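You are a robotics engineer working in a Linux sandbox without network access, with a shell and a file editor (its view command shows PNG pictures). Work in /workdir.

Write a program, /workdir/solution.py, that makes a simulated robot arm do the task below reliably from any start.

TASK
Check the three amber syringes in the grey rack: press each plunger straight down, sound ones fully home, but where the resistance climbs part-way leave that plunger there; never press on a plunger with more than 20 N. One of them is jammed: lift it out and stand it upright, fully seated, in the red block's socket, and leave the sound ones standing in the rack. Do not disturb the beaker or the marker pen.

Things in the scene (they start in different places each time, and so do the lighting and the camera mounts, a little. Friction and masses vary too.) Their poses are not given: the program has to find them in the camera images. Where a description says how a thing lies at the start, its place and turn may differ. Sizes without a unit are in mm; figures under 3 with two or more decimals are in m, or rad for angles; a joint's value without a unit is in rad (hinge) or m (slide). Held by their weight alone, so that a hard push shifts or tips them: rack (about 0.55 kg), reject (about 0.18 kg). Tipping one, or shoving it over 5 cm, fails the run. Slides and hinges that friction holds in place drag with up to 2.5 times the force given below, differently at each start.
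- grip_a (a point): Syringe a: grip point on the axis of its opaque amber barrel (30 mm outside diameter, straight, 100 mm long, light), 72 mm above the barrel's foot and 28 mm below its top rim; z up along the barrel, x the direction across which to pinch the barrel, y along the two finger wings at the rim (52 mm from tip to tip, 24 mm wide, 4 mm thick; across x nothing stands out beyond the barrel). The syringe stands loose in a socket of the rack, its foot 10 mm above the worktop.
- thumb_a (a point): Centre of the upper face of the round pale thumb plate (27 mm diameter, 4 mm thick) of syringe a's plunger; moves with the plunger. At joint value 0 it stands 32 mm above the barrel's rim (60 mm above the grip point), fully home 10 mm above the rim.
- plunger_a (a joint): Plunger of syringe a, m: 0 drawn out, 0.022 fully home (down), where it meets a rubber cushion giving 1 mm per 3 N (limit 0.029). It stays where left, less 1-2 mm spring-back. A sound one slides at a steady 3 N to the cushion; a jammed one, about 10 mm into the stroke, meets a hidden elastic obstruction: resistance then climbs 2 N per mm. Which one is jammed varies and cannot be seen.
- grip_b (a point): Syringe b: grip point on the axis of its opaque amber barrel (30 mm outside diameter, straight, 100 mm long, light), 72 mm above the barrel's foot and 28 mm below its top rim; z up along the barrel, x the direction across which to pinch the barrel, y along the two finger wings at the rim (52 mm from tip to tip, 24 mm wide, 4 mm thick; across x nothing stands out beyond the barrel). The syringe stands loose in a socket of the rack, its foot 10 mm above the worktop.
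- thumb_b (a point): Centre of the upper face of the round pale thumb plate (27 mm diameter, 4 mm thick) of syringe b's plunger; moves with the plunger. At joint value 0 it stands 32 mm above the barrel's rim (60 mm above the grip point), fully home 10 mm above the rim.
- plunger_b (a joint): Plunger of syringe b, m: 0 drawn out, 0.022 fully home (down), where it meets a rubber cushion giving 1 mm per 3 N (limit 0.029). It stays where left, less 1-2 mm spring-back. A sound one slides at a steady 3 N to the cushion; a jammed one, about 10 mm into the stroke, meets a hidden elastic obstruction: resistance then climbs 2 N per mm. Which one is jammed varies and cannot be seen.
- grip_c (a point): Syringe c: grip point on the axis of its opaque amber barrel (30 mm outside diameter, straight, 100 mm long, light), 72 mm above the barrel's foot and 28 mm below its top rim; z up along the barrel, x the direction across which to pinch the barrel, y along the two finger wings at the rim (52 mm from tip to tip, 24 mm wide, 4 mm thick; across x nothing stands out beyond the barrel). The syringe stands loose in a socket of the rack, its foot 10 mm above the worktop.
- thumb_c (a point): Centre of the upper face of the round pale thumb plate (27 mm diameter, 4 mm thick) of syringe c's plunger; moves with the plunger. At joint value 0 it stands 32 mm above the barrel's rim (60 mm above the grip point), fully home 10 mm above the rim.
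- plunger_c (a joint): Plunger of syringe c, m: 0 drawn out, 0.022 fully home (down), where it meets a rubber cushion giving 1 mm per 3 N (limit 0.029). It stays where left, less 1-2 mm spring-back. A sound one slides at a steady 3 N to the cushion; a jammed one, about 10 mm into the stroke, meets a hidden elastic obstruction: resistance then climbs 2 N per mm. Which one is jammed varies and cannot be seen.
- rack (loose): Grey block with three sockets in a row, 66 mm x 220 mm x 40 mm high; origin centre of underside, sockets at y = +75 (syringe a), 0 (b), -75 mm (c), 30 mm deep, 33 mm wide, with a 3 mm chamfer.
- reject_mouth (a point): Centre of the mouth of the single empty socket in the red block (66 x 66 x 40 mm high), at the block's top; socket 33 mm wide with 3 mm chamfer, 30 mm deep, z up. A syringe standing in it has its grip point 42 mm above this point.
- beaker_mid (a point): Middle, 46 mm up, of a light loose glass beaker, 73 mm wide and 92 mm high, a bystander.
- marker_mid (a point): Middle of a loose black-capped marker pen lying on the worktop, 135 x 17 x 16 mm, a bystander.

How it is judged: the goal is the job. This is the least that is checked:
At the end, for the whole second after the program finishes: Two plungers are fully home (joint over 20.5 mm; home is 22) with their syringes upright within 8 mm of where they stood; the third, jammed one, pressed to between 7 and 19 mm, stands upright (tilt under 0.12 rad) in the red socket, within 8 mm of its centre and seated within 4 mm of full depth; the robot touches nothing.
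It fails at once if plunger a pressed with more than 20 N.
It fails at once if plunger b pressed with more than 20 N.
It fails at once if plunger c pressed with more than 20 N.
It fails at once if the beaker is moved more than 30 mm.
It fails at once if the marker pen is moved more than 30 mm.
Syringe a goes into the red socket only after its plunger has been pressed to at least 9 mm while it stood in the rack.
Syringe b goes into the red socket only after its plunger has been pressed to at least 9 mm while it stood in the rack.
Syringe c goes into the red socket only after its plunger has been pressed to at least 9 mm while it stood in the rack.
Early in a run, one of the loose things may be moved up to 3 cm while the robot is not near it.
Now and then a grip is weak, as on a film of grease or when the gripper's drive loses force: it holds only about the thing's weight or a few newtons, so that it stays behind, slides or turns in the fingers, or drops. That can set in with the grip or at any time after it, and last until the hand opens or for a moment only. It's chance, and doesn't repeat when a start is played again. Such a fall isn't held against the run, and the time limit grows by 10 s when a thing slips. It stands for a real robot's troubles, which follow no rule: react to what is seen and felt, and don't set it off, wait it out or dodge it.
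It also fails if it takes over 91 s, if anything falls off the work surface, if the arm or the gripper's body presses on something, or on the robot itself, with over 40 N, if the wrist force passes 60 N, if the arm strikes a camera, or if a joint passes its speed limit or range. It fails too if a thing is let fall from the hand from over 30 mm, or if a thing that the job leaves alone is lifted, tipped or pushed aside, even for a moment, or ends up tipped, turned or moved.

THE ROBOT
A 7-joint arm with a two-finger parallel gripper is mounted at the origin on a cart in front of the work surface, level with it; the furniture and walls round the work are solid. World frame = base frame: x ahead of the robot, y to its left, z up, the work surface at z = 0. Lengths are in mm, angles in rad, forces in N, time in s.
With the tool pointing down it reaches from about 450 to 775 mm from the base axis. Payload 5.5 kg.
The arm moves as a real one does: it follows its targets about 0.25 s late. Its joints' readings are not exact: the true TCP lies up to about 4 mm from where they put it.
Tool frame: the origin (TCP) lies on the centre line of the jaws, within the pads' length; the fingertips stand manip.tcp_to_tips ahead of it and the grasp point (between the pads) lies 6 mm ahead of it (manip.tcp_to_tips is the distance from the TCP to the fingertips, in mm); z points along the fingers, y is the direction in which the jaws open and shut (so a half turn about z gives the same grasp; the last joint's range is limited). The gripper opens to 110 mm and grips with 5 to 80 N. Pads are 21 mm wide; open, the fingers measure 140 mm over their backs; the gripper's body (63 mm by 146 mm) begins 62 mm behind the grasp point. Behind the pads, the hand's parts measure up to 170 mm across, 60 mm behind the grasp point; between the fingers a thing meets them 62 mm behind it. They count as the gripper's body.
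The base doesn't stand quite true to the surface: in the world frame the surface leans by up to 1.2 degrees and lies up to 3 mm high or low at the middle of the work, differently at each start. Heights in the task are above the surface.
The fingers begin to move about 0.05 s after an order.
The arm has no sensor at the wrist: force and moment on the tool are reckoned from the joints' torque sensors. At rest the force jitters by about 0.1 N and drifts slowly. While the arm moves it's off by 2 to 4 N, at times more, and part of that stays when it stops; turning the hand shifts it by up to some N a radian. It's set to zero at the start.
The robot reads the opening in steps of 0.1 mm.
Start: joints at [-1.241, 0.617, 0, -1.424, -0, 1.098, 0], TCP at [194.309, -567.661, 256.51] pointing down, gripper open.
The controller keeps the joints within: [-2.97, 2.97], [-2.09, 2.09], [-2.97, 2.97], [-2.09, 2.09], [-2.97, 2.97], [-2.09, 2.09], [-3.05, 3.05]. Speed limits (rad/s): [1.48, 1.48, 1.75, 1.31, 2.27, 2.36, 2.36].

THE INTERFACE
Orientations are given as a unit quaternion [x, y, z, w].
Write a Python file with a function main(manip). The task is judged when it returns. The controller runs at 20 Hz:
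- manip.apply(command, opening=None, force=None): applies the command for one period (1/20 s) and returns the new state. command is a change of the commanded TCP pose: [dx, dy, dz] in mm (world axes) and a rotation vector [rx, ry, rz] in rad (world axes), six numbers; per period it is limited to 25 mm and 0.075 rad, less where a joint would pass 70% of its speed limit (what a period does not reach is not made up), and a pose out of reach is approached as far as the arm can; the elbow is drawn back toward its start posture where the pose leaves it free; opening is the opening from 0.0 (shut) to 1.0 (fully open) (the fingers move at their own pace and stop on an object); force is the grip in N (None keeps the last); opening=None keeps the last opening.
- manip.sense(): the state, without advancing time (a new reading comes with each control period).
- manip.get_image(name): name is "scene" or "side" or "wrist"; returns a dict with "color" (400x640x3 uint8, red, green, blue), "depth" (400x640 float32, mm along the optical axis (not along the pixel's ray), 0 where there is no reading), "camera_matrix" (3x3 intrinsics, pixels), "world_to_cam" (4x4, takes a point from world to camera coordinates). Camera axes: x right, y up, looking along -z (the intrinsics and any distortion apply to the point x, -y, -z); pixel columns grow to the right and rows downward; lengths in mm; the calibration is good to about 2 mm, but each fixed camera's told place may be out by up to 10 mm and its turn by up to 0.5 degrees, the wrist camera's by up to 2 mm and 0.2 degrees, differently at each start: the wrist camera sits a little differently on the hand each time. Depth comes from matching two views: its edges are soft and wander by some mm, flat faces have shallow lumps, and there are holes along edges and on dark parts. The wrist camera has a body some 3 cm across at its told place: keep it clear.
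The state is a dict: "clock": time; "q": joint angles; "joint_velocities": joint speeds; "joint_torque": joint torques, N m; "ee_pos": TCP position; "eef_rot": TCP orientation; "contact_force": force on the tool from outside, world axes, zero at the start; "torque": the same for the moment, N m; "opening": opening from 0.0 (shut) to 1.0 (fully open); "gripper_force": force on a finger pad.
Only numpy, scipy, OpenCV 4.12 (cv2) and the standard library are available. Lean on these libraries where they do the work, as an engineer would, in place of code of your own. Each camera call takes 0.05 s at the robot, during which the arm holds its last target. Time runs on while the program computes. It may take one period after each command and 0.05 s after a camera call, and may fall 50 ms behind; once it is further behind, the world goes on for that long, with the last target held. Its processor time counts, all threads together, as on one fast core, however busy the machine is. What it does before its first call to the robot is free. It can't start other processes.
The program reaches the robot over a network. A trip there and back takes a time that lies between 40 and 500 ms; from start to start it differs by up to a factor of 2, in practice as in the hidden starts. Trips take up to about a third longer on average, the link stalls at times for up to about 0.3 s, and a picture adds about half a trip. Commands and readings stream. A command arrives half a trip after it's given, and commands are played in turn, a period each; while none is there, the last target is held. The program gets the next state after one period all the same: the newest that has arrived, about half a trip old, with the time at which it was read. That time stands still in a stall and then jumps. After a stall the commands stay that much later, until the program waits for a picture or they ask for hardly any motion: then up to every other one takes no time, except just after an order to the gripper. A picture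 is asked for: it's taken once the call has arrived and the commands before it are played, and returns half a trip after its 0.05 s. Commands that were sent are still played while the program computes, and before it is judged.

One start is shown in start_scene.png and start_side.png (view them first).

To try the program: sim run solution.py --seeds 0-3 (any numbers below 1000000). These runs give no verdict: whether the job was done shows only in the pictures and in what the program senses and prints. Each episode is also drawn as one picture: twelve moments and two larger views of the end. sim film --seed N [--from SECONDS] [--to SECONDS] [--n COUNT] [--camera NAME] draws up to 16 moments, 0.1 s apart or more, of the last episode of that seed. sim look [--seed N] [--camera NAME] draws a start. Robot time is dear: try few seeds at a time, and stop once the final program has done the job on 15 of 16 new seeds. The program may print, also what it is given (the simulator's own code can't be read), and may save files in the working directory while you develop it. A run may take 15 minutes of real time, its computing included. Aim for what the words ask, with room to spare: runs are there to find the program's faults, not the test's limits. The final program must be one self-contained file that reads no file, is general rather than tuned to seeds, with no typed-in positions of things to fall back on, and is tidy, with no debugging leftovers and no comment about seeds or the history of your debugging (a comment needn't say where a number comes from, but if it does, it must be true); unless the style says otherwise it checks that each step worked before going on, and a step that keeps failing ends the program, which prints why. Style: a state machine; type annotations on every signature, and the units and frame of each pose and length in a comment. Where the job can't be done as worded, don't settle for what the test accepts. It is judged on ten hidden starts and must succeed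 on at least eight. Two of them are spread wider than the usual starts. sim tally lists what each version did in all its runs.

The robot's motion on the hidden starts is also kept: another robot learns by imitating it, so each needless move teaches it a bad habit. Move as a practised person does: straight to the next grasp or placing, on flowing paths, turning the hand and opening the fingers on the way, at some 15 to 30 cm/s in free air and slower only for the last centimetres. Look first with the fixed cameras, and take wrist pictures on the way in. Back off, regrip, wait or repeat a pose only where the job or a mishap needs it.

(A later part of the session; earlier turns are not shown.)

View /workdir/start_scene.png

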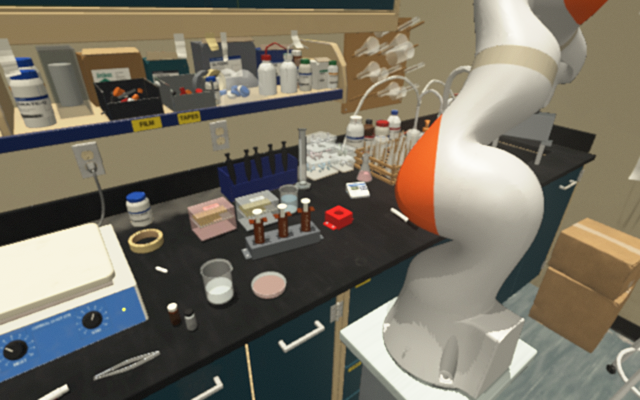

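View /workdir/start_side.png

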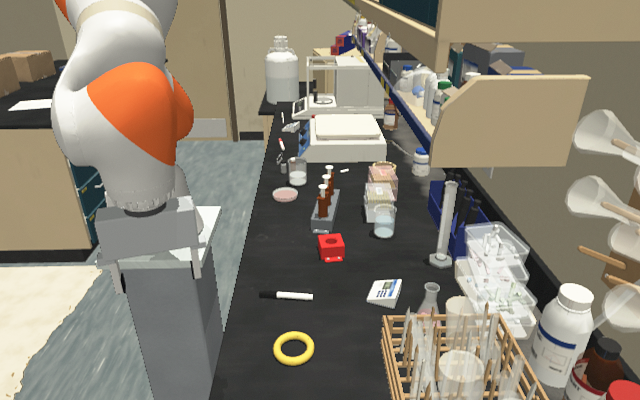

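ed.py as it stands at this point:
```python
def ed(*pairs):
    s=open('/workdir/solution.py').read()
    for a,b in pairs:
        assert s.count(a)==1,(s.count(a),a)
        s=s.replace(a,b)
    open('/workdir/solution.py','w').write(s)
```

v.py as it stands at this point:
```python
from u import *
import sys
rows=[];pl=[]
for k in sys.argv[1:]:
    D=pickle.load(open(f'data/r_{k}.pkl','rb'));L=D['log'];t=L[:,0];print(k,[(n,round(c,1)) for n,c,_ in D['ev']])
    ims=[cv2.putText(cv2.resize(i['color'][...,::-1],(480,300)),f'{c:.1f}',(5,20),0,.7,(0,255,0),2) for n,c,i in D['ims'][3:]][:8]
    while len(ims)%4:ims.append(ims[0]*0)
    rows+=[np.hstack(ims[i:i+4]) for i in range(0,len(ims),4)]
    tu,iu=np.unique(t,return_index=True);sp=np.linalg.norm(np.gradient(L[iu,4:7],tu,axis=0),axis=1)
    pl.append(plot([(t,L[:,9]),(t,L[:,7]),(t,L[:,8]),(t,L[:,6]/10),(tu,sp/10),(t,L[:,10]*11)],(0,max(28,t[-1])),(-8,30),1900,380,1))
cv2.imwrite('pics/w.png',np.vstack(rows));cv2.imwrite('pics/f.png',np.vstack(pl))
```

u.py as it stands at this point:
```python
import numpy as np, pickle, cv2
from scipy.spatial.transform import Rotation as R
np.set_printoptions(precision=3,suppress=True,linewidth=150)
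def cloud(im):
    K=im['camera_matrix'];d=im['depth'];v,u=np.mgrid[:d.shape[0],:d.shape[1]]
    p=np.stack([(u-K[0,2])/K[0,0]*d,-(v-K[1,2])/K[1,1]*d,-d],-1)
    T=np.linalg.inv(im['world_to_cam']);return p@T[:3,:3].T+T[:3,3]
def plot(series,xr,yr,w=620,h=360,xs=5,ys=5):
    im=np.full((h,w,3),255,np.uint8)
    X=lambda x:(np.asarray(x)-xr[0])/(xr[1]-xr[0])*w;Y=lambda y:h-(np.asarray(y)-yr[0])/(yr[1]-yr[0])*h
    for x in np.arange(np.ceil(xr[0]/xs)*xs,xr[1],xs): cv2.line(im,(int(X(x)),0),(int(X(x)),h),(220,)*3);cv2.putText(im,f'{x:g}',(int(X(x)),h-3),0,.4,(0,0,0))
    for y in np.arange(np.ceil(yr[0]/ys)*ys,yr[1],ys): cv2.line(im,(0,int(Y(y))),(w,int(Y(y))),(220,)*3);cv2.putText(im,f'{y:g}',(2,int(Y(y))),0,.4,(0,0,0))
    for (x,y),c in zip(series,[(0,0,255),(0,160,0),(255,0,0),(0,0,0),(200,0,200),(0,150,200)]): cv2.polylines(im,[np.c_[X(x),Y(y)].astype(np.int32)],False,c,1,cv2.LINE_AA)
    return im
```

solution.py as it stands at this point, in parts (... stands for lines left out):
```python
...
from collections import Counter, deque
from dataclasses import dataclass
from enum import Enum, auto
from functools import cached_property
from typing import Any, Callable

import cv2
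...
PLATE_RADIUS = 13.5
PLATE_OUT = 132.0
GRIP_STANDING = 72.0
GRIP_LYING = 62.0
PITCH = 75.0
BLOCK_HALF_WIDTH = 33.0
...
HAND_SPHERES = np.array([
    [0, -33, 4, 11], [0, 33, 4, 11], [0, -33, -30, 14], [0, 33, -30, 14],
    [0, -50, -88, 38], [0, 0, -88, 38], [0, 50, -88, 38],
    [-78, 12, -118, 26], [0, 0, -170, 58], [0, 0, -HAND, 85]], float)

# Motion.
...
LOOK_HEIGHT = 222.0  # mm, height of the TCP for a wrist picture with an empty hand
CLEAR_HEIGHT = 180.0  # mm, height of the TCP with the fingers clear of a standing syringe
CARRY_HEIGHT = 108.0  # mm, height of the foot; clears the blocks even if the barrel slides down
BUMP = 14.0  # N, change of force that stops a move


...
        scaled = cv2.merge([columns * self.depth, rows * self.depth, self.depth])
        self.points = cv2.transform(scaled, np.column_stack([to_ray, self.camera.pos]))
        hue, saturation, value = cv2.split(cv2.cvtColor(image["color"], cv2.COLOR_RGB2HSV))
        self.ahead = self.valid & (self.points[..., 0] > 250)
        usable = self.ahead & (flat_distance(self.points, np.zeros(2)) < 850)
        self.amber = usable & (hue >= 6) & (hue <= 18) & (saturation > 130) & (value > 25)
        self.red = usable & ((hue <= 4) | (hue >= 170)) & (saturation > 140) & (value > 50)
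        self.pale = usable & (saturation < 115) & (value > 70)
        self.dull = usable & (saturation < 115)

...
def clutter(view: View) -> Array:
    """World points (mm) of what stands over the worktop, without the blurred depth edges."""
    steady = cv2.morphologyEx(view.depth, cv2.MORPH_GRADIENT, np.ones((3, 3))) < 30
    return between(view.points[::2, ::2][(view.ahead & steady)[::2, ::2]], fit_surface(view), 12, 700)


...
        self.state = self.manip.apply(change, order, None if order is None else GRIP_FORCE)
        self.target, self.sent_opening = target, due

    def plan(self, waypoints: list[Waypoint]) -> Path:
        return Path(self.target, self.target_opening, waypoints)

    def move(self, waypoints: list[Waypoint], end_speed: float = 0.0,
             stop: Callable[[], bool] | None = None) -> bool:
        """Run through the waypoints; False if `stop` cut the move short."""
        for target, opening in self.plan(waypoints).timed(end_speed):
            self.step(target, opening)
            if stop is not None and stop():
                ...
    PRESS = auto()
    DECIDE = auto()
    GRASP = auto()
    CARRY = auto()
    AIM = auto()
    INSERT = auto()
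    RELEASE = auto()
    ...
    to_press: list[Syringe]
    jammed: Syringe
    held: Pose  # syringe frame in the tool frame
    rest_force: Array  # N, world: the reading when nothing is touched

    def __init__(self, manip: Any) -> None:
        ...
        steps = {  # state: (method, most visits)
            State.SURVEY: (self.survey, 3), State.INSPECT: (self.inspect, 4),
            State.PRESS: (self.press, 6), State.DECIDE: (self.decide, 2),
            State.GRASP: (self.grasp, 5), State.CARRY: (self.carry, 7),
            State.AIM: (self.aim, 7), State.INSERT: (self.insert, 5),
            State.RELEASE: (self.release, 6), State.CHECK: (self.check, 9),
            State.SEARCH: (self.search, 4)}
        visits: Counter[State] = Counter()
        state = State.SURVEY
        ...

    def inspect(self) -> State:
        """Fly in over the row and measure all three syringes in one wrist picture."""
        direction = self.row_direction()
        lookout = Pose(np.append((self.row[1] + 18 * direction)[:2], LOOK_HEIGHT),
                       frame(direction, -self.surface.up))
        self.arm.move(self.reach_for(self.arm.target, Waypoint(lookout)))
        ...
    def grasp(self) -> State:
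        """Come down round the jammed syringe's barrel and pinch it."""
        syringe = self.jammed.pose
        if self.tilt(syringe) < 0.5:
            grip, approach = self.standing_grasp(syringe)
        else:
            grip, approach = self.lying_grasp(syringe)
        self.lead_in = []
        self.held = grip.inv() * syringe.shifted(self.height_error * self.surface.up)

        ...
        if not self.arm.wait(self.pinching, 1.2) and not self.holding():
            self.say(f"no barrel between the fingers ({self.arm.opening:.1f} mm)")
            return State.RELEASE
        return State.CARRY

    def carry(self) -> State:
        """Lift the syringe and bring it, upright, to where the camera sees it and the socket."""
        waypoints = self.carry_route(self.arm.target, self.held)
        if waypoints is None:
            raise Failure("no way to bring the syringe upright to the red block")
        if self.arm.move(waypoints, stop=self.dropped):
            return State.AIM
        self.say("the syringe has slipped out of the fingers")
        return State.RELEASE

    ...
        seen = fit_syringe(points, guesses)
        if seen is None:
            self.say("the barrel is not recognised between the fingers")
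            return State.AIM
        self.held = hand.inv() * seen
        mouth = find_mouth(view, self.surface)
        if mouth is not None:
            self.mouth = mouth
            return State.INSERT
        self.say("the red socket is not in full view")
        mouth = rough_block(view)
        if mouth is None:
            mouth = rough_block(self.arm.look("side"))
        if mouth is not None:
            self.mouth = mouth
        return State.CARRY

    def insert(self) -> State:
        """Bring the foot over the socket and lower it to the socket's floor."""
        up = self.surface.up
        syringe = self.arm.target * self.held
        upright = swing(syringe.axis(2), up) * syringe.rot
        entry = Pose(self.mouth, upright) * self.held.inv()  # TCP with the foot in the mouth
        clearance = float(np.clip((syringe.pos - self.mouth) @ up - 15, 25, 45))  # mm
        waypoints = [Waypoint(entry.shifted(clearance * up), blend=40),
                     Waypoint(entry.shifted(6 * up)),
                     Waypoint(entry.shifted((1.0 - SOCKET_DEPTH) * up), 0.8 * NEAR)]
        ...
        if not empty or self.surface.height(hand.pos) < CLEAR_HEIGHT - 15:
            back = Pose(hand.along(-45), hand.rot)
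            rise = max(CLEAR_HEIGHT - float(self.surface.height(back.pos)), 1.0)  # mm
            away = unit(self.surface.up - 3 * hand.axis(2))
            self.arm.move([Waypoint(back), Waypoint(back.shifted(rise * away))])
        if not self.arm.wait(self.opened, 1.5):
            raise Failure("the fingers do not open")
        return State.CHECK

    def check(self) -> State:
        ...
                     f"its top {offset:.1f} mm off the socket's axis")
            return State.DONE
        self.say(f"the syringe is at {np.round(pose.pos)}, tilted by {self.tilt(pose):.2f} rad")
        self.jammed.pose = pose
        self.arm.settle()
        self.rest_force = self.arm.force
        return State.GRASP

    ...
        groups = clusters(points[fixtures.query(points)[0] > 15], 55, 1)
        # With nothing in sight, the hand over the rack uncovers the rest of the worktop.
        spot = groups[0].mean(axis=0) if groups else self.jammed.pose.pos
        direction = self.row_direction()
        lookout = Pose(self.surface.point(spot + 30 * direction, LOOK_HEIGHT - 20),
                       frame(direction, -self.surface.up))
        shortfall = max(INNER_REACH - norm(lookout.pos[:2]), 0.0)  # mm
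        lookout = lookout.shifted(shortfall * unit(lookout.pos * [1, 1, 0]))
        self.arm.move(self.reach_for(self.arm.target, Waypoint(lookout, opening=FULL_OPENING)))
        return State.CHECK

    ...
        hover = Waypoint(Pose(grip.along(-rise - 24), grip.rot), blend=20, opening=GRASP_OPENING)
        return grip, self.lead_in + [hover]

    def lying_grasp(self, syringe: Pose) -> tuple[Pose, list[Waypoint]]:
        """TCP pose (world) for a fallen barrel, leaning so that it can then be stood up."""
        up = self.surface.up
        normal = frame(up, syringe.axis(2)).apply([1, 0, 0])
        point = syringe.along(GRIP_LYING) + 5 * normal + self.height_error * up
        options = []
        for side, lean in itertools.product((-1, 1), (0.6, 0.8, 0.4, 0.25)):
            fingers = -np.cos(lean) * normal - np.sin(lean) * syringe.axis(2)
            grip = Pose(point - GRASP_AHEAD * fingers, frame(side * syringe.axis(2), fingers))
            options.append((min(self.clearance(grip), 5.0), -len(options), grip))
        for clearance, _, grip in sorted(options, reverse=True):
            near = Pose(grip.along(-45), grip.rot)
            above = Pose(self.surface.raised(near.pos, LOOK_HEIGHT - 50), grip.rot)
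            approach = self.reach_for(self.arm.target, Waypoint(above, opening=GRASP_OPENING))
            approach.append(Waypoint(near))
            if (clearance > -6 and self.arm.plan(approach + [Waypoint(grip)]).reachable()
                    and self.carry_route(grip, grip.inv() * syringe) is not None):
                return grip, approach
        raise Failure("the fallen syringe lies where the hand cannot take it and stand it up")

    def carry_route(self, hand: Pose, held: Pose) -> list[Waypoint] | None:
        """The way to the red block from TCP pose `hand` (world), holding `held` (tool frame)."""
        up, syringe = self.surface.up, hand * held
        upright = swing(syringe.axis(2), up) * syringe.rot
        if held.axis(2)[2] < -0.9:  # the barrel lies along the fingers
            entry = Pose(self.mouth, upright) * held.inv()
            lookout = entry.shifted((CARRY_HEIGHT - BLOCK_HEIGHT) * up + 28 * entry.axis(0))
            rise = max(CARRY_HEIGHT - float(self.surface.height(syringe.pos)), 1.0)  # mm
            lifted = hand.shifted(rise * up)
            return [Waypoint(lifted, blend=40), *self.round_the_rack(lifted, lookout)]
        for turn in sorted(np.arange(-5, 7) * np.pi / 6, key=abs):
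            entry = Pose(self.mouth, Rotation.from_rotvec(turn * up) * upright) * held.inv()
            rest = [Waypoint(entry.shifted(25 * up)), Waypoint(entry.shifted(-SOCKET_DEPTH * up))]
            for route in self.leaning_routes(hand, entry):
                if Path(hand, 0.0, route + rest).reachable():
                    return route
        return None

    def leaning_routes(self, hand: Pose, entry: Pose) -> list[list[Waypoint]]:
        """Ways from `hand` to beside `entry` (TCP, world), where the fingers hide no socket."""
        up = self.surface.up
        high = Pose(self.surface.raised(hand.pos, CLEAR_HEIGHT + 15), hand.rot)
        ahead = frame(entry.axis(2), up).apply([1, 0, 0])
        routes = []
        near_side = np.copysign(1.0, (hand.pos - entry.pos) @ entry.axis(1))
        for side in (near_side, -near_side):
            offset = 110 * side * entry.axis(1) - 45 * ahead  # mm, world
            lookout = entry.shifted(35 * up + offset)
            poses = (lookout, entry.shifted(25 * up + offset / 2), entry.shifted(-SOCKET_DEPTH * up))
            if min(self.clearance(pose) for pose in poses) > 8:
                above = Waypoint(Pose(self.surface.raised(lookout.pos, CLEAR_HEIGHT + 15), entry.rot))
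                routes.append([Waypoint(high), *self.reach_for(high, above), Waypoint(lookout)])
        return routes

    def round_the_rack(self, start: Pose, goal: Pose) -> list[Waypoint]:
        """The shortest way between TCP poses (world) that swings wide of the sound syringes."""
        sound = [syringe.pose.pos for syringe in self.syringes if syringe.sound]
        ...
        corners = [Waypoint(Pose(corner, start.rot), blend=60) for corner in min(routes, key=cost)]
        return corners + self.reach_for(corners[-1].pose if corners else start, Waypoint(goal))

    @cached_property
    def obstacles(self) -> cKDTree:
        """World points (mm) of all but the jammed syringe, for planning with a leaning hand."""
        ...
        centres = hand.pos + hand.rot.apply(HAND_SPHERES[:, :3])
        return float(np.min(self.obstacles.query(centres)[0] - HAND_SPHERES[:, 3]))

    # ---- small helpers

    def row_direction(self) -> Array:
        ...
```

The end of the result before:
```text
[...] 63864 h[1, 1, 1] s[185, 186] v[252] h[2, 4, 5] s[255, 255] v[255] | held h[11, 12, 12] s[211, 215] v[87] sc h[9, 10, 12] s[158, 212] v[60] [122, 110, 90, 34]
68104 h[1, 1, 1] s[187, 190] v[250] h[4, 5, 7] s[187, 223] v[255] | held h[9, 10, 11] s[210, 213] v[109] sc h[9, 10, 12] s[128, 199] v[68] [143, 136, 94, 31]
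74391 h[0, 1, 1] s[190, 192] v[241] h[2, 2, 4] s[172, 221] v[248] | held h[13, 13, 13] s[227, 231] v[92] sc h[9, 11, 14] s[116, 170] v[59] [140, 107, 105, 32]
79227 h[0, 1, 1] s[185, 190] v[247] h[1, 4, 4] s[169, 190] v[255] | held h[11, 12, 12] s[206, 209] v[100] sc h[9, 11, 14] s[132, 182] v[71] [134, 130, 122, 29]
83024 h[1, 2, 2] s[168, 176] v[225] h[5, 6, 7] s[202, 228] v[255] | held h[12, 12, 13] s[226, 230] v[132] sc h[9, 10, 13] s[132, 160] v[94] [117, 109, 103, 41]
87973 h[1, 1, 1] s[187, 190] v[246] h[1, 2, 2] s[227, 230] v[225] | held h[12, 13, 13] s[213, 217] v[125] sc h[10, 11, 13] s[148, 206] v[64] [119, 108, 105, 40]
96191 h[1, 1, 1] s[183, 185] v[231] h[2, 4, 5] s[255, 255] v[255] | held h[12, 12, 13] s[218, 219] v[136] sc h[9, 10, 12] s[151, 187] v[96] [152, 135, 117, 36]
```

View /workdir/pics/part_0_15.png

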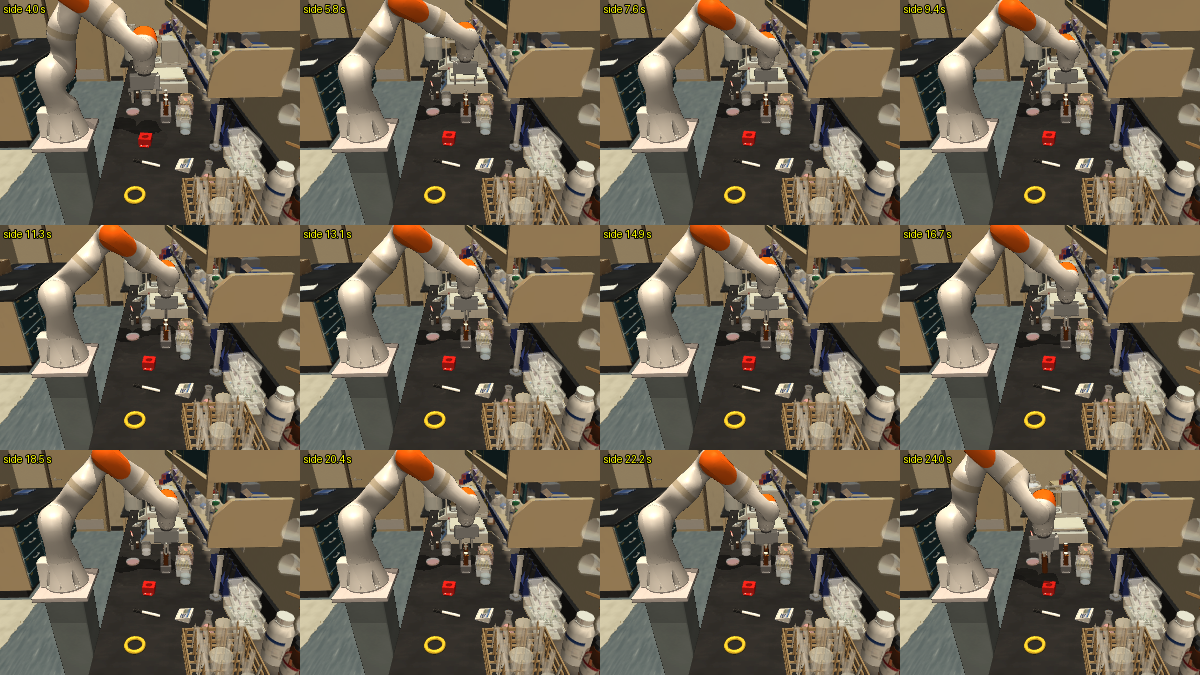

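```bash
cd /workdir; python3 - <<'E'
from ed import ed
s=open('solution.py').read()
def block(a,b): return s[s.index(a):s.index(b,s.index(a))]
ed((block("        self.amber = usable","        self.pale ="),'''        drift = np.where(value >= 250, 6, 0)  # a clipped red channel moves hues towards yellow
        vivid = usable & (saturation > 130)
        self.amber = vivid & (hue >= 6 + drift) & (hue <= 17 + drift) & (value > 25)
        self.red = vivid & ((hue <= 4 + drift) | (hue >= 170)) & (value > 50)
'''),
("""            self.mouth = mouth
            return State.INSERT
""","""            self.mouth = mouth
            return State.INSERT if self.tilt(seen) < 0.45 else State.CARRY
"""))
E
cat > inj.py <<'E'
MODE={26162:(44,40),13201:(40,-40),34491:(24,0)}
def inject(n,job,r):
    if not r.ims: return
    t0,off=MODE[int(r.ims[0][2]['color'].sum())%100000]
    if n=='inspect' and len(r.ims)==3: job.row=job.row+off*job.row_direction()
    if n=='carry' and r.hook is None:
        n0=len(r.log)
        def hook(o,f):
            i=len(r.log)-n0
            if i==t0:return 0.30,f
            if i==t0+6:return 0.,f
            return o,f
        r.hook=hook
E
cat solution.py devtail.py inj.py post.py > devi.py; sim run devi.py --seeds 1,4,17 | grep -v -e herr -e plunger -e printed
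```

```text
seed 1: ran (41.07 s, 0.17 s of it while the program computed)
  peaks (forces smoothed over 0.04 s; joint_speed as a share of its limit): {'wrist_N': 33.9, 'joint_speed': 0.52}
       row [[562.0, 112.0], [557.0, 187.0], [551.0, 261.0]] strokes [3.48 0.77 3.02] rough mouth [ 547.59 -275.61   32.12]
       grasp held [ 0.  0. 78.] [ -0.    0.  -57.3] mouth [ 547.59 -275.61   32.12] open 28.5
     21.8 s  the syringe has slipped out of the fingers
     22.5 s  the syringe is at [ 551. -148.   13.], tilted by 1.55 rad
     24.5 s  the fingers met something on the way to the barrel
       grasp held [48.35  0.   45.13] [-47.29  -0.   -32.35] mouth [ 547.59 -275.61   32.12] open 52.0
     26.1 s  the syringe is at [ 551. -149.   13.], tilted by 1.54 rad
       grasp held [58.84 -0.   26.18] [-55.52  -0.   -14.18] mouth [ 547.59 -275.61   32.12] open 28.5
     32.3 s  the red socket is not in full view
       aim held [58.82  0.54 26.9 ] [-55.59   0.39 -13.89] mouth [ 553.03 -291.46   39.12] open 28.5
     33.7 s  the red socket is not in full view
       aim held [59.1   0.22 26.81] [-55.62   0.64 -13.77] mouth [ 555.78 -299.64   40.02] open 28.5
     35.0 s  the red socket is not in full view
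       aim held [59.04  0.42 27.06] [-55.56   0.36 -14.02] mouth [ 557.22 -305.05   40.32] open 28.5
     36.4 s  the red socket is not in full view
       aim held [59.09  0.68 26.66] [-55.64   0.22 -13.67] mouth [ 564.4  -307.28   41.04] open 28.5
     37.8 s  the red socket is not in full view
       aim held [59.07  0.77 26.37] [-55.7    0.16 -13.44] mouth [ 572.23 -287.35   30.32] open 28.5
     39.6 s  the red socket is not in full view
       aim held [59.01  0.75 26.75] [-55.6    0.21 -13.85] mouth [ 567.1  -296.8    39.06] open 28.5
     39.6 s  giving up: CARRY has not led on after 7 tries
       key 26162
seed 4: ran (33.0 s, 0.18 s of it while the program computed)
  peaks (forces smoothed over 0.04 s; joint_speed as a share of its limit): {'wrist_N': 11.54, 'joint_speed': 0.48}
      4.6 s  2 syringes in the wrist picture, not a row of three
       row [[527.0, 82.0], [546.0, 154.0], [564.0, 225.0]] strokes [2.98 4.66 3.36] rough mouth [ 465.09 -241.59   41.09]
       grasp held [ 0.  0. 78.] [  0.    0.  -57.3] mouth [ 465.09 -241.59   41.09] open 28.8
     21.6 s  the syringe has slipped out of the fingers
     22.2 s  the syringe is at [ 480. -107.   16.], tilted by 1.56 rad
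       grasp held [-58.84   0.    26.18] [ 55.52  -0.   -14.18] mouth [ 465.09 -241.59   41.09] open 28.8
     31.6 s  the red socket is not in full view
       aim held [-59.99  -2.32  28.46] [ 55.6    1.94 -13.71] mouth [ 492.53 -225.59   41.  ] open 28.8
     31.6 s  giving up: no way to bring the syringe upright to the red block
       key 13201
seed 17: stopped at 24.41 s: the arm or the gripper's body pressed on something with over 40 N (arm wrist2 on reagent_shelf_c0) (24.41 s, 0.12 s of it while the program computed)
  peaks (forces smoothed over 0.04 s; joint_speed as a share of its limit): {'wrist_N': 12.77, 'joint_speed': 0.54}
       row [[493.0, -19.0], [495.0, 55.0], [497.0, 130.0]] strokes [2.75 4.84 1.73] rough mouth [ 416.63 -178.62   34.8 ]
       grasp held [ 0.  0. 78.] [  0.   -0.  -57.3] mouth [ 416.63 -178.62   34.8 ] open 28.6
     21.5 s  the syringe has slipped out of the fingers
     22.3 s  the syringe is at [573. -74.  14.], tilted by 1.56 rad
       key 34491
seed 1 drawn, picture: /workdir/pics/film_31_1.png
seed 4 drawn, picture: /workdir/pics/film_31_4.png
seed 17 drawn, picture: /workdir/pics/film_31_17.png
3 run
```

```bash
cd /workdir; python3 v.py 26162 13201 34491 >/dev/null; python3 - <<'E'
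from u import *
D=pickle.load(open('data/r_26162.pkl','rb'));L=D['log'];m=(L[:,0]>22.6)&(L[:,0]<25.2);print(L[m][::2,:11].round(1))
E
```

View /workdir/pics/w.png

```text
[[  22.6  546.3 -246.9  178.2  546.4 -246.8  178.2   -0.3    1.3    0.4    0.5]
 [  22.7  545.3 -246.4  177.9  546.4 -246.9  178.2   -0.1    1.3    0.3    0.5]
 [  22.8  543.2 -245.2  177.5  546.4 -246.9  178.2    0.1    1.6    0.4    0.5]
 [  22.9  540.2 -243.4  176.8  546.3 -246.9  178.2    0.3    1.7    0.6    0.5]
 [  23.   536.2 -241.1  175.9  545.3 -246.3  177.9   -0.2    2.1    1.1    0.5]
 [  23.1  532.  -238.7  174.9  543.6 -245.3  177.3    0.3    1.3    1.1    0.5]
 [  23.2  527.8 -236.4  174.   541.3 -244.1  176.6    1.9    0.7    0.4    0.5]
 [  23.3  523.8 -234.   173.1  538.4 -242.6  175.6    0.8   -0.4    0.6    0.5]
 [  23.4  520.7 -232.3  169.7  534.6 -240.4  174.5    1.4   -0.2   -0.1    0.5]
 [  23.5  518.8 -231.3  159.6  530.4 -238.   173.2    0.8    0.3   -0.6    0.5]
 [  23.6  518.  -230.9  141.9  527.2 -236.1  172.3   -0.    -0.2   -0.7    0.5]
 [  23.7  517.7 -230.9  117.7  523.3 -233.9  169.6   -0.6   -0.8   -0.6    0.5]
 [  23.8  517.3 -230.9   92.1  521.  -232.6  163.6    0.1   -1.8    0.7    0.5]
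 [  23.9  517.7 -229.1   68.4  519.6 -232.   152.2   -0.8   -0.4   -0.2    0.5]
 [  24.   519.7 -223.9   51.6  518.9 -231.7  136.6   -1.9    0.2   -0.5    0.5]
 [  24.1  522.  -218.1   42.   518.5 -231.5  113.8   -2.6   -0.7   -1.     0.5]
 [  24.2  523.2 -215.1   37.   518.5 -230.5   93.5   -2.1   -0.4   -1.4    0.5]
 [  24.3  524.3 -212.3   32.4  519.1 -227.9   75.1   -2.4   -0.8   -1.6    0.5]
 [  24.4  525.4 -209.6   27.9  520.4 -223.7   59.5   -2.4    0.4   -2.2    0.5]
 [  24.5  526.  -208.    25.3  522.  -218.9   47.4   -4.9    4.    15.5    0.5]
 [  24.6  523.6 -214.4   37.5  523.3 -215.5   40.9  -15.6   -0.8   48.1    0.5]
 [  24.7  521.2 -220.8   49.7  524.5 -212.4   34.9   -4.9    5.9   24.1    0.5]
 [  24.8  520.  -223.9   55.7  525.2 -210.6   31.8   -3.7    6.1   21.4    0.5]
 [  24.9  519.4 -225.4   58.2  524.4 -212.2   33.9   -1.2    1.    -3.5    0.5]
 [  25.   517.6 -229.9   65.6  522.9 -216.5   41.5   -0.6    0.1   -2.4    0.5]
 [  25.1  514.6 -237.3   78.1  521.7 -219.9   47.9   -0.5    0.7   -1.8    0.5]]
```

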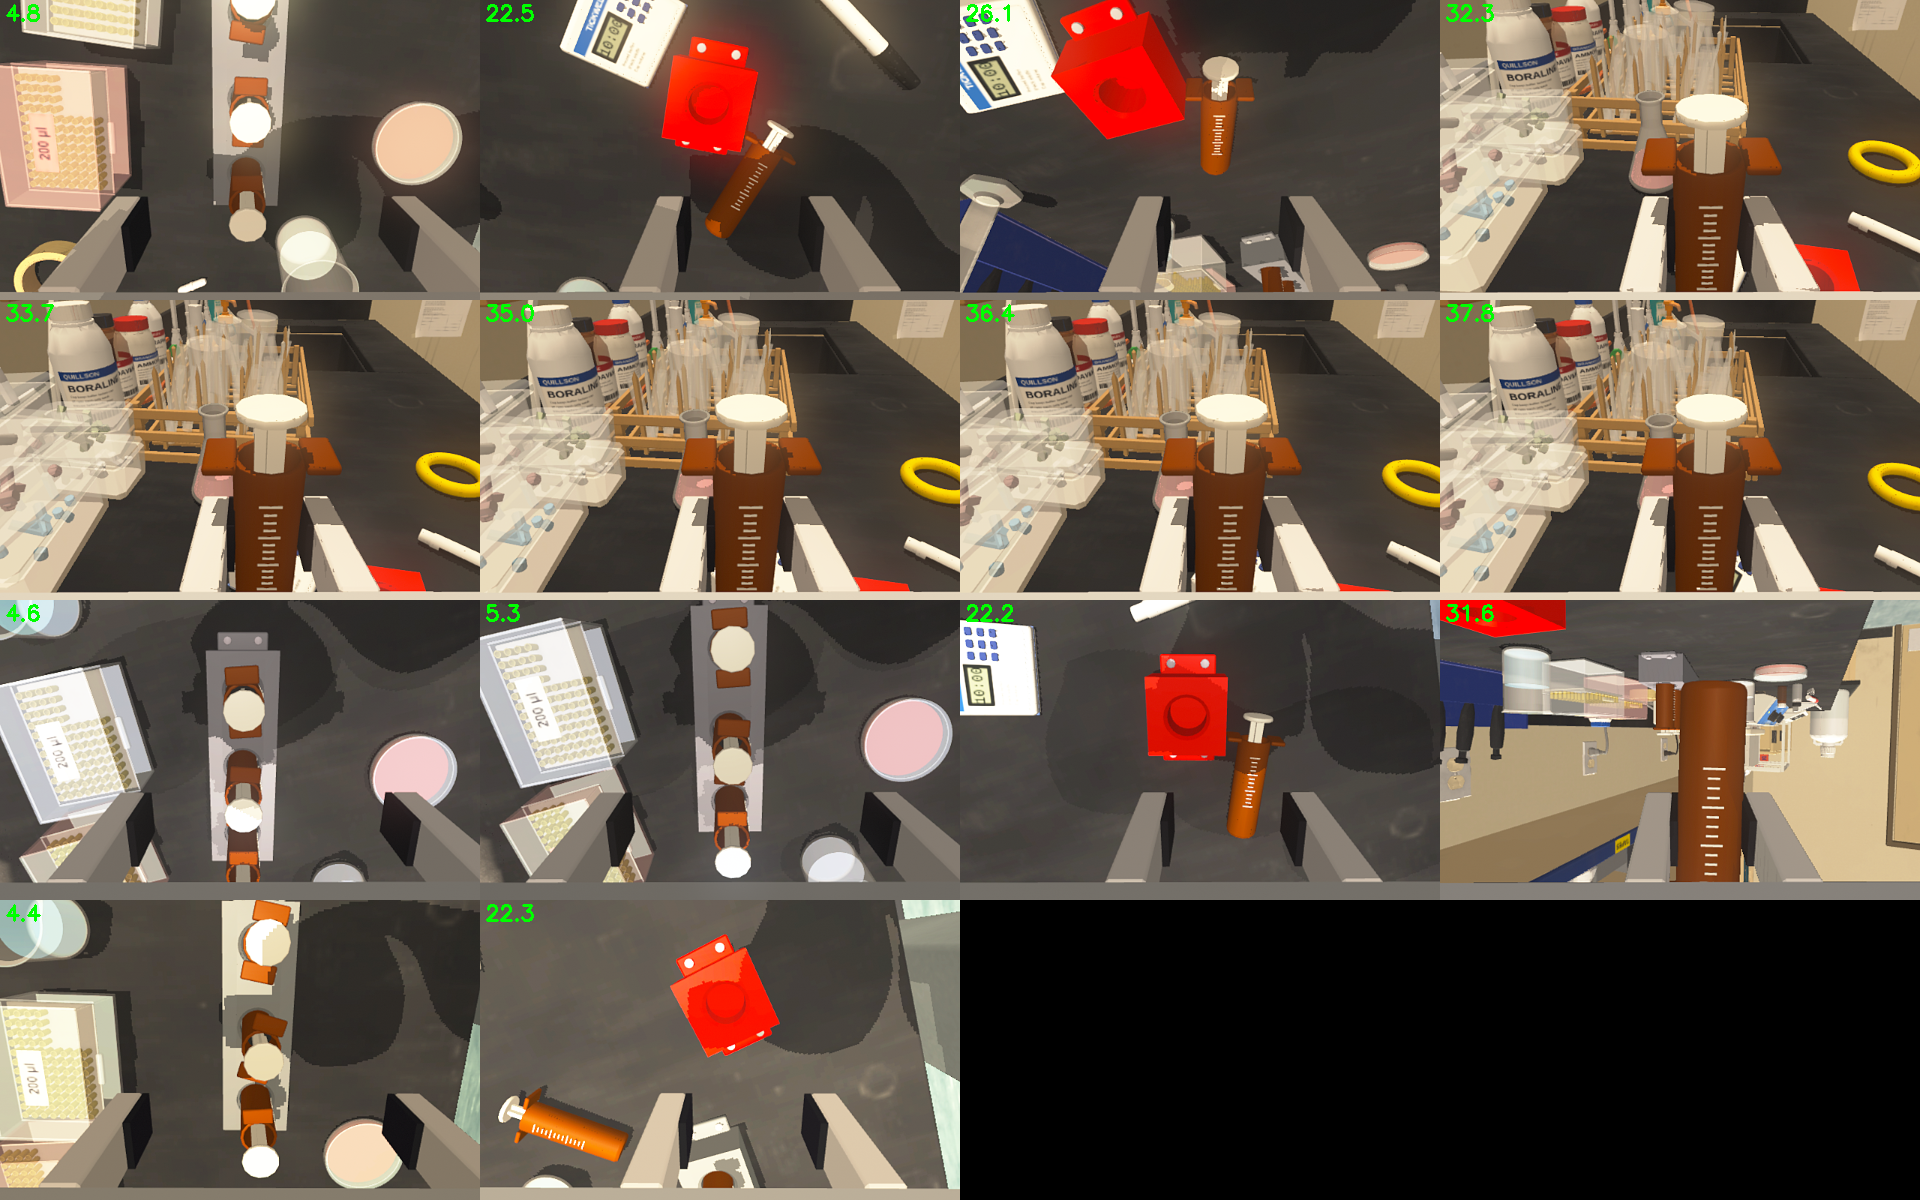

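```bash
cd /workdir; python3 - <<'E'
from ed import ed
s=open('solution.py').read()
def block(a,b): return s[s.index(a):s.index(b,s.index(a))]
ed(
("from functools import cached_property\n",""),
("    CARRY = auto()\n","    STAND_UP = auto()\n    CARRY = auto()\n"),
("State.SEARCH: (self.search, 4)}","State.SEARCH: (self.search, 4), State.STAND_UP: (self.stand_up, 3)}"),
("State.GRASP: (self.grasp, 5)","State.GRASP: (self.grasp, 6)"),
("    rest_force: Array  #","    obstacles: cKDTree  # points (mm, world) on all but the jammed syringe, after a mishap\n    rest_force: Array  #"),
(block("        return State.CARRY\n\n    def carry","            return State.AIM\n        self.say(\"the syringe has"),'''        return State.CARRY if standing else State.STAND_UP

    def stand_up(self) -> State:
        """Stand a syringe that is held askew on the worktop, to be taken again from above."""
        route = self.stand_up_route(self.arm.target, self.held)
        if route is None:
            raise Failure("no room to stand the syringe up")
        down, away = route

        def hindered() -> bool:
            return self.dropped() or self.bumped()

        if self.arm.move(down, stop=hindered):
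            self.arm.settle()
        if hindered():
            self.arm.back_off(self.surface.up)
        if norm(self.arm.target.pos - down[-1].pose.pos) > 10:
            self.say("the syringe did not get to its standing place")
            return State.RELEASE if self.dropped() else State.STAND_UP
        self.arm.open_fingers(GRASP_OPENING)
        self.arm.move(away)
        return State.CHECK

    def carry(self) -> State:
        """Lift the syringe and bring it, upright, to where the camera sees it and the socket."""
        up, hand = self.surface.up, self.arm.target
        rise = max(CARRY_HEIGHT - float(self.surface.height((hand * self.held).pos)), 1.0)  # mm
        lifted, entry = hand.shifted(rise * up), self.entry()
        lookout = entry.shifted((CARRY_HEIGHT - BLOCK_HEIGHT) * up + 28 * entry.axis(0))
        waypoints = [Waypoint(lifted, blend=40), *self.round_the_rack(lifted, lookout)]
        if self.arm.move(waypoints, stop=self.dropped):
'''),
(block("        if self.tilt(syringe) < 0.5:","        self.lead_in = []"),'''        standing = self.tilt(syringe) < ASKEW
        grip, approach = self.standing_grasp(syringe) if standing else self.lying_grasp(syringe)
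'''),
("BUMP = 14.0","ASKEW = 0.5  # rad of tilt beyond which a syringe is first stood up on the worktop\nBUMP = 14.0"),
("State.INSERT if self.tilt(seen) < 0.45 else State.CARRY","State.INSERT"),
("        self.held = hand.inv() * seen\n","""        self.held = hand.inv() * seen
        if self.tilt(seen) > ASKEW:
            self.say("the syringe has turned in the fingers")
            self.map_obstacles(view, seen)
            return State.STAND_UP
"""),
(block("        up = self.surface.up\n        syringe = self.arm.target * self.held","        waypoints = [Waypoint(entry.shifted(clearance"),'''        up, entry = self.surface.up, self.entry()
        clearance = float(np.clip((self.arm.target.pos - entry.pos) @ up - 15, 25, 45))  # mm
'''),
("""            away = unit(self.surface.up - 3 * hand.axis(2))
            self.arm.move([Waypoint(back), Waypoint(back.shifted(rise * away))])""","""            self.arm.move([Waypoint(back), Waypoint(back.shifted(rise * self.surface.up))])"""),
("        self.jammed.pose = pose\n","        self.jammed.pose = pose\n        self.map_obstacles(view, pose)\n"),
(block("        direction = self.row_direction()\n        lookout = Pose(self.surface.point(spot","        return State.CHECK"),'''        self.arm.move(self.reach_for(self.arm.target, self.lookout_over(spot)))
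'''),
(block("    def lying_grasp","    def round_the_rack"),'''    def lying_grasp(self, syringe: Pose) -> tuple[Pose, list[Waypoint]]:
        """TCP pose (world) for a fallen barrel, leaning so that it can then be stood up."""
        up = self.surface.up
        normal = frame(up, syringe.axis(2)).apply([1, 0, 0])
        for along, lean, side, height in itertools.product(
                GRIPS_LYING, (0.6, 0.8, 0.4, 0.25), (-1, 1), (CLEAR_HEIGHT, CARRY_HEIGHT)):
            fingers = -np.cos(lean) * normal - np.sin(lean) * syringe.axis(2)
            point = syringe.along(along) + 5 * normal + self.height_error * up
            grip = Pose(point - GRASP_AHEAD * fingers, frame(side * syringe.axis(2), fingers))
            near = grip.shifted(35 * up - 15 * fingers)
            above = Pose(self.surface.raised(near.pos, height), grip.rot)
            approach = self.reach_for(self.arm.target, Waypoint(above, opening=GRASP_OPENING))
            approach.append(Waypoint(near))
            if (self.passable(self.arm.target, approach + [Waypoint(grip)])
                    and self.stand_up_route(grip, grip.inv() * syringe) is not None):
                return grip, approach
        raise Failure("the fallen syringe lies where the hand cannot take it and stand it up")

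    def stand_up_route(self, hand: Pose, held: Pose) -> tuple[list[Waypoint], list[Waypoint]] | None:
        """Ways from `hand` (TCP, world) to stand `held` (tool frame) on a free spot, and off it."""
        up, syringe = self.surface.up, hand * held
        upright = swing(syringe.axis(2), up) * syringe.rot
        steps = itertools.product(np.arange(-100, 101, 50), repeat=2)  # mm, world xy
        spots = [self.surface.point(hand.pos[:2] + step, self.height_error + 0.5)
                 for step in sorted(steps, key=norm)]
        spots = [spot for spot in spots if norm(spot[:2]) > INNER_REACH + 20
                 and self.obstacles.query(spot + 15 * up)[0] > 50]
        turns = sorted(np.arange(-5, 7) * np.pi / 6, key=abs)
        for spot, turn, height in itertools.product(spots[:4], turns, (CLEAR_HEIGHT, CARRY_HEIGHT)):
            place = Pose(spot, Rotation.from_rotvec(turn * up) * upright) * held.inv()
            back = Pose(place.along(-50), place.rot)
            down = [Waypoint(Pose(self.surface.raised(hand.pos, height), hand.rot)),
                    Waypoint(Pose(self.surface.raised(place.pos, height), place.rot)),
                    Waypoint(place.shifted(12 * up)), Waypoint(place, NEAR / 2)]
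            away = [Waypoint(back, blend=15),
                    Waypoint(Pose(self.surface.raised(back.pos, CLEAR_HEIGHT), place.rot)),
                    self.lookout_over(spot)]
            if self.passable(hand, down + away):
                return down, away
        return None

    def lookout_over(self, spot: Array) -> Waypoint:
        """Where the open hand's camera has a clear view of `spot` (mm, world)."""
        direction = self.row_direction()
        xy = (spot + 30 * direction)[:2]
        position = self.surface.point(max(norm(xy), INNER_REACH) * unit(xy), LOOK_HEIGHT - 20)
        return Waypoint(Pose(position, frame(direction, -self.surface.up)), opening=FULL_OPENING)

    def entry(self) -> Pose:
        """TCP pose (world) that puts the held syringe upright with its foot in the red mouth."""
        syringe = self.arm.target * self.held
        upright = swing(syringe.axis(2), self.surface.up) * syringe.rot
        return Pose(self.mouth, upright) * self.held.inv()

'''),
("GRIP_LYING = 62.0","GRIPS_LYING = (62.0, 48.0)"),
(block("    @cached_property","    # ---- small helpers"),'''    def map_obstacles(self, view: View, syringe: Pose) -> None:
        """Map all but the syringe at this world pose: from the wrist picture, else the survey."""
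        fresh = between(view.points[::3, ::3][view.valid[::3, ::3]], self.surface, -10, 145)
        old = np.vstack([clutter(fixed) for fixed in self.fixed_views])
        heights = self.surface.height(old)
        seen_again = np.isfinite(cKDTree(fresh[:, :2]).query(old[:, :2], distance_upper_bound=5)[0])
        emptied = flat_distance(old, self.row[self.syringes.index(self.jammed)]) < 40
        old = old[~(seen_again & (heights < 60)) & ~(emptied & (heights > 45) & (heights < 160))]
        local = syringe.rot.inv().apply(fresh - syringe.along(PLATE_OUT / 2))
        other = box_distance(local, np.array([BARREL_RADIUS, WING_HALF_SIZE[1], PLATE_OUT / 2])) > 5
        self.obstacles = cKDTree(np.vstack([old, between(fresh[other], self.surface, 7, 145)]),
                                 balanced_tree=False)

    def passable(self, start: Pose, waypoints: list[Waypoint]) -> bool:
        """Whether the hand gets from `start` (TCP, world) through the waypoints untouched."""
        path = Path(start, 0.0, waypoints)
        if not path.reachable():
            return False
        samples = thin(path.samples[10:], 70)
        turned = np.einsum("nij,kj->nki", path.rotations(samples).as_matrix(), HAND_SPHERES[:, :3])
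        centres = samples[:, None, :3] + turned
        room = np.minimum(self.obstacles.query(centres, distance_upper_bound=100)[0],
                          self.surface.height(centres))
        return bool(np.all(room > HAND_SPHERES[:, 3]))

'''),
(block("    return between(view.points[::2, ::2][(view.ahead","\n\n# -----"),'''    steady &= view.valid & (view.points[..., 0] > 330)  # nearer than that is the parked arm
    return between(view.points[::2, ::2][steady[::2, ::2]], fit_surface(view), 12, 700)
'''),
("""        self.ahead = self.valid & (self.points[..., 0] > 250)
        usable = self.ahead & (flat_distance(self.points, np.zeros(2)) < 850)
""","""        in_reach = (self.points[..., 0] > 250) & (flat_distance(self.points, np.zeros(2)) < 850)
        usable = self.valid & in_reach
"""),
(block("    def plan(self","    def move(self"),""),
("self.plan(waypoints).timed","Path(self.target, self.target_opening, waypoints).timed"),
("[0, 0, -HAND, 85]","[0, 0, -HAND, 95]"),
)
E
cat solution.py devtail.py inj.py post.py > devi.py; sim run devi.py --seeds 1,4,17 | grep -v -e herr -e plunger -e printed
```

```text
seed 1: ran (24.11 s, 0.28 s of it while the program computed)
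  peaks (forces smoothed over 0.04 s; joint_speed as a share of its limit): {'wrist_N': 13.08, 'joint_speed': 0.42}
       row [[562.0, 112.0], [557.0, 187.0], [551.0, 261.0]] strokes [3.48 0.77 3.02] rough mouth [ 547.59 -275.61   32.12]
       grasp held [ 0.  0. 78.] [ -0.    0.  -57.3] mouth [ 547.59 -275.61   32.12] open 28.5
     21.8 s  the syringe has slipped out of the fingers
     22.5 s  the syringe is at [ 551. -148.   13.], tilted by 1.55 rad
     22.5 s  giving up: the fallen syringe lies where the hand cannot take it and stand it up
       key 26162
seed 4: ran (24.03 s, 0.33 s of it while the program computed)
  peaks (forces smoothed over 0.04 s; joint_speed as a share of its limit): {'wrist_N': 11.94, 'joint_speed': 0.48}
      4.6 s  2 syringes in the wrist picture, not a row of three
       row [[527.0, 81.0], [546.0, 154.0], [564.0, 225.0]] strokes [3.02 4.8  3.12] rough mouth [ 465.09 -241.59   41.09]
       grasp held [ 0.  0. 78.] [ -0.    0.  -57.3] mouth [ 465.09 -241.59   41.09] open 28.5
     21.8 s  the syringe has slipped out of the fingers
     22.4 s  the syringe is at [ 475. -107.   15.], tilted by 1.55 rad
     22.4 s  giving up: the fallen syringe lies where the hand cannot take it and stand it up
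       key 13201
seed 17: ran (23.37 s, 0.15 s of it while the program computed)
  peaks (forces smoothed over 0.04 s; joint_speed as a share of its limit): {'wrist_N': 13.15, 'joint_speed': 0.37}
       row [[493.0, -19.0], [495.0, 55.0], [497.0, 130.0]] strokes [2.75 4.84 1.73] rough mouth [ 416.63 -178.62   34.8 ]
       grasp held [ 0.  0. 78.] [  0.   -0.  -57.3] mouth [ 416.63 -178.62   34.8 ] open 28.6
     21.0 s  the syringe has slipped out of the fingers
     21.8 s  the syringe is at [577. -75.  14.], tilted by 1.55 rad
     21.8 s  giving up: the fallen syringe lies where the hand cannot take it and stand it up
       key 34491
seed 1 drawn, picture: /workdir/pics/film_34_1.png
seed 4 drawn, picture: /workdir/pics/film_34_4.png
seed 17 drawn, picture: /workdir/pics/film_34_17.png
3 run
```

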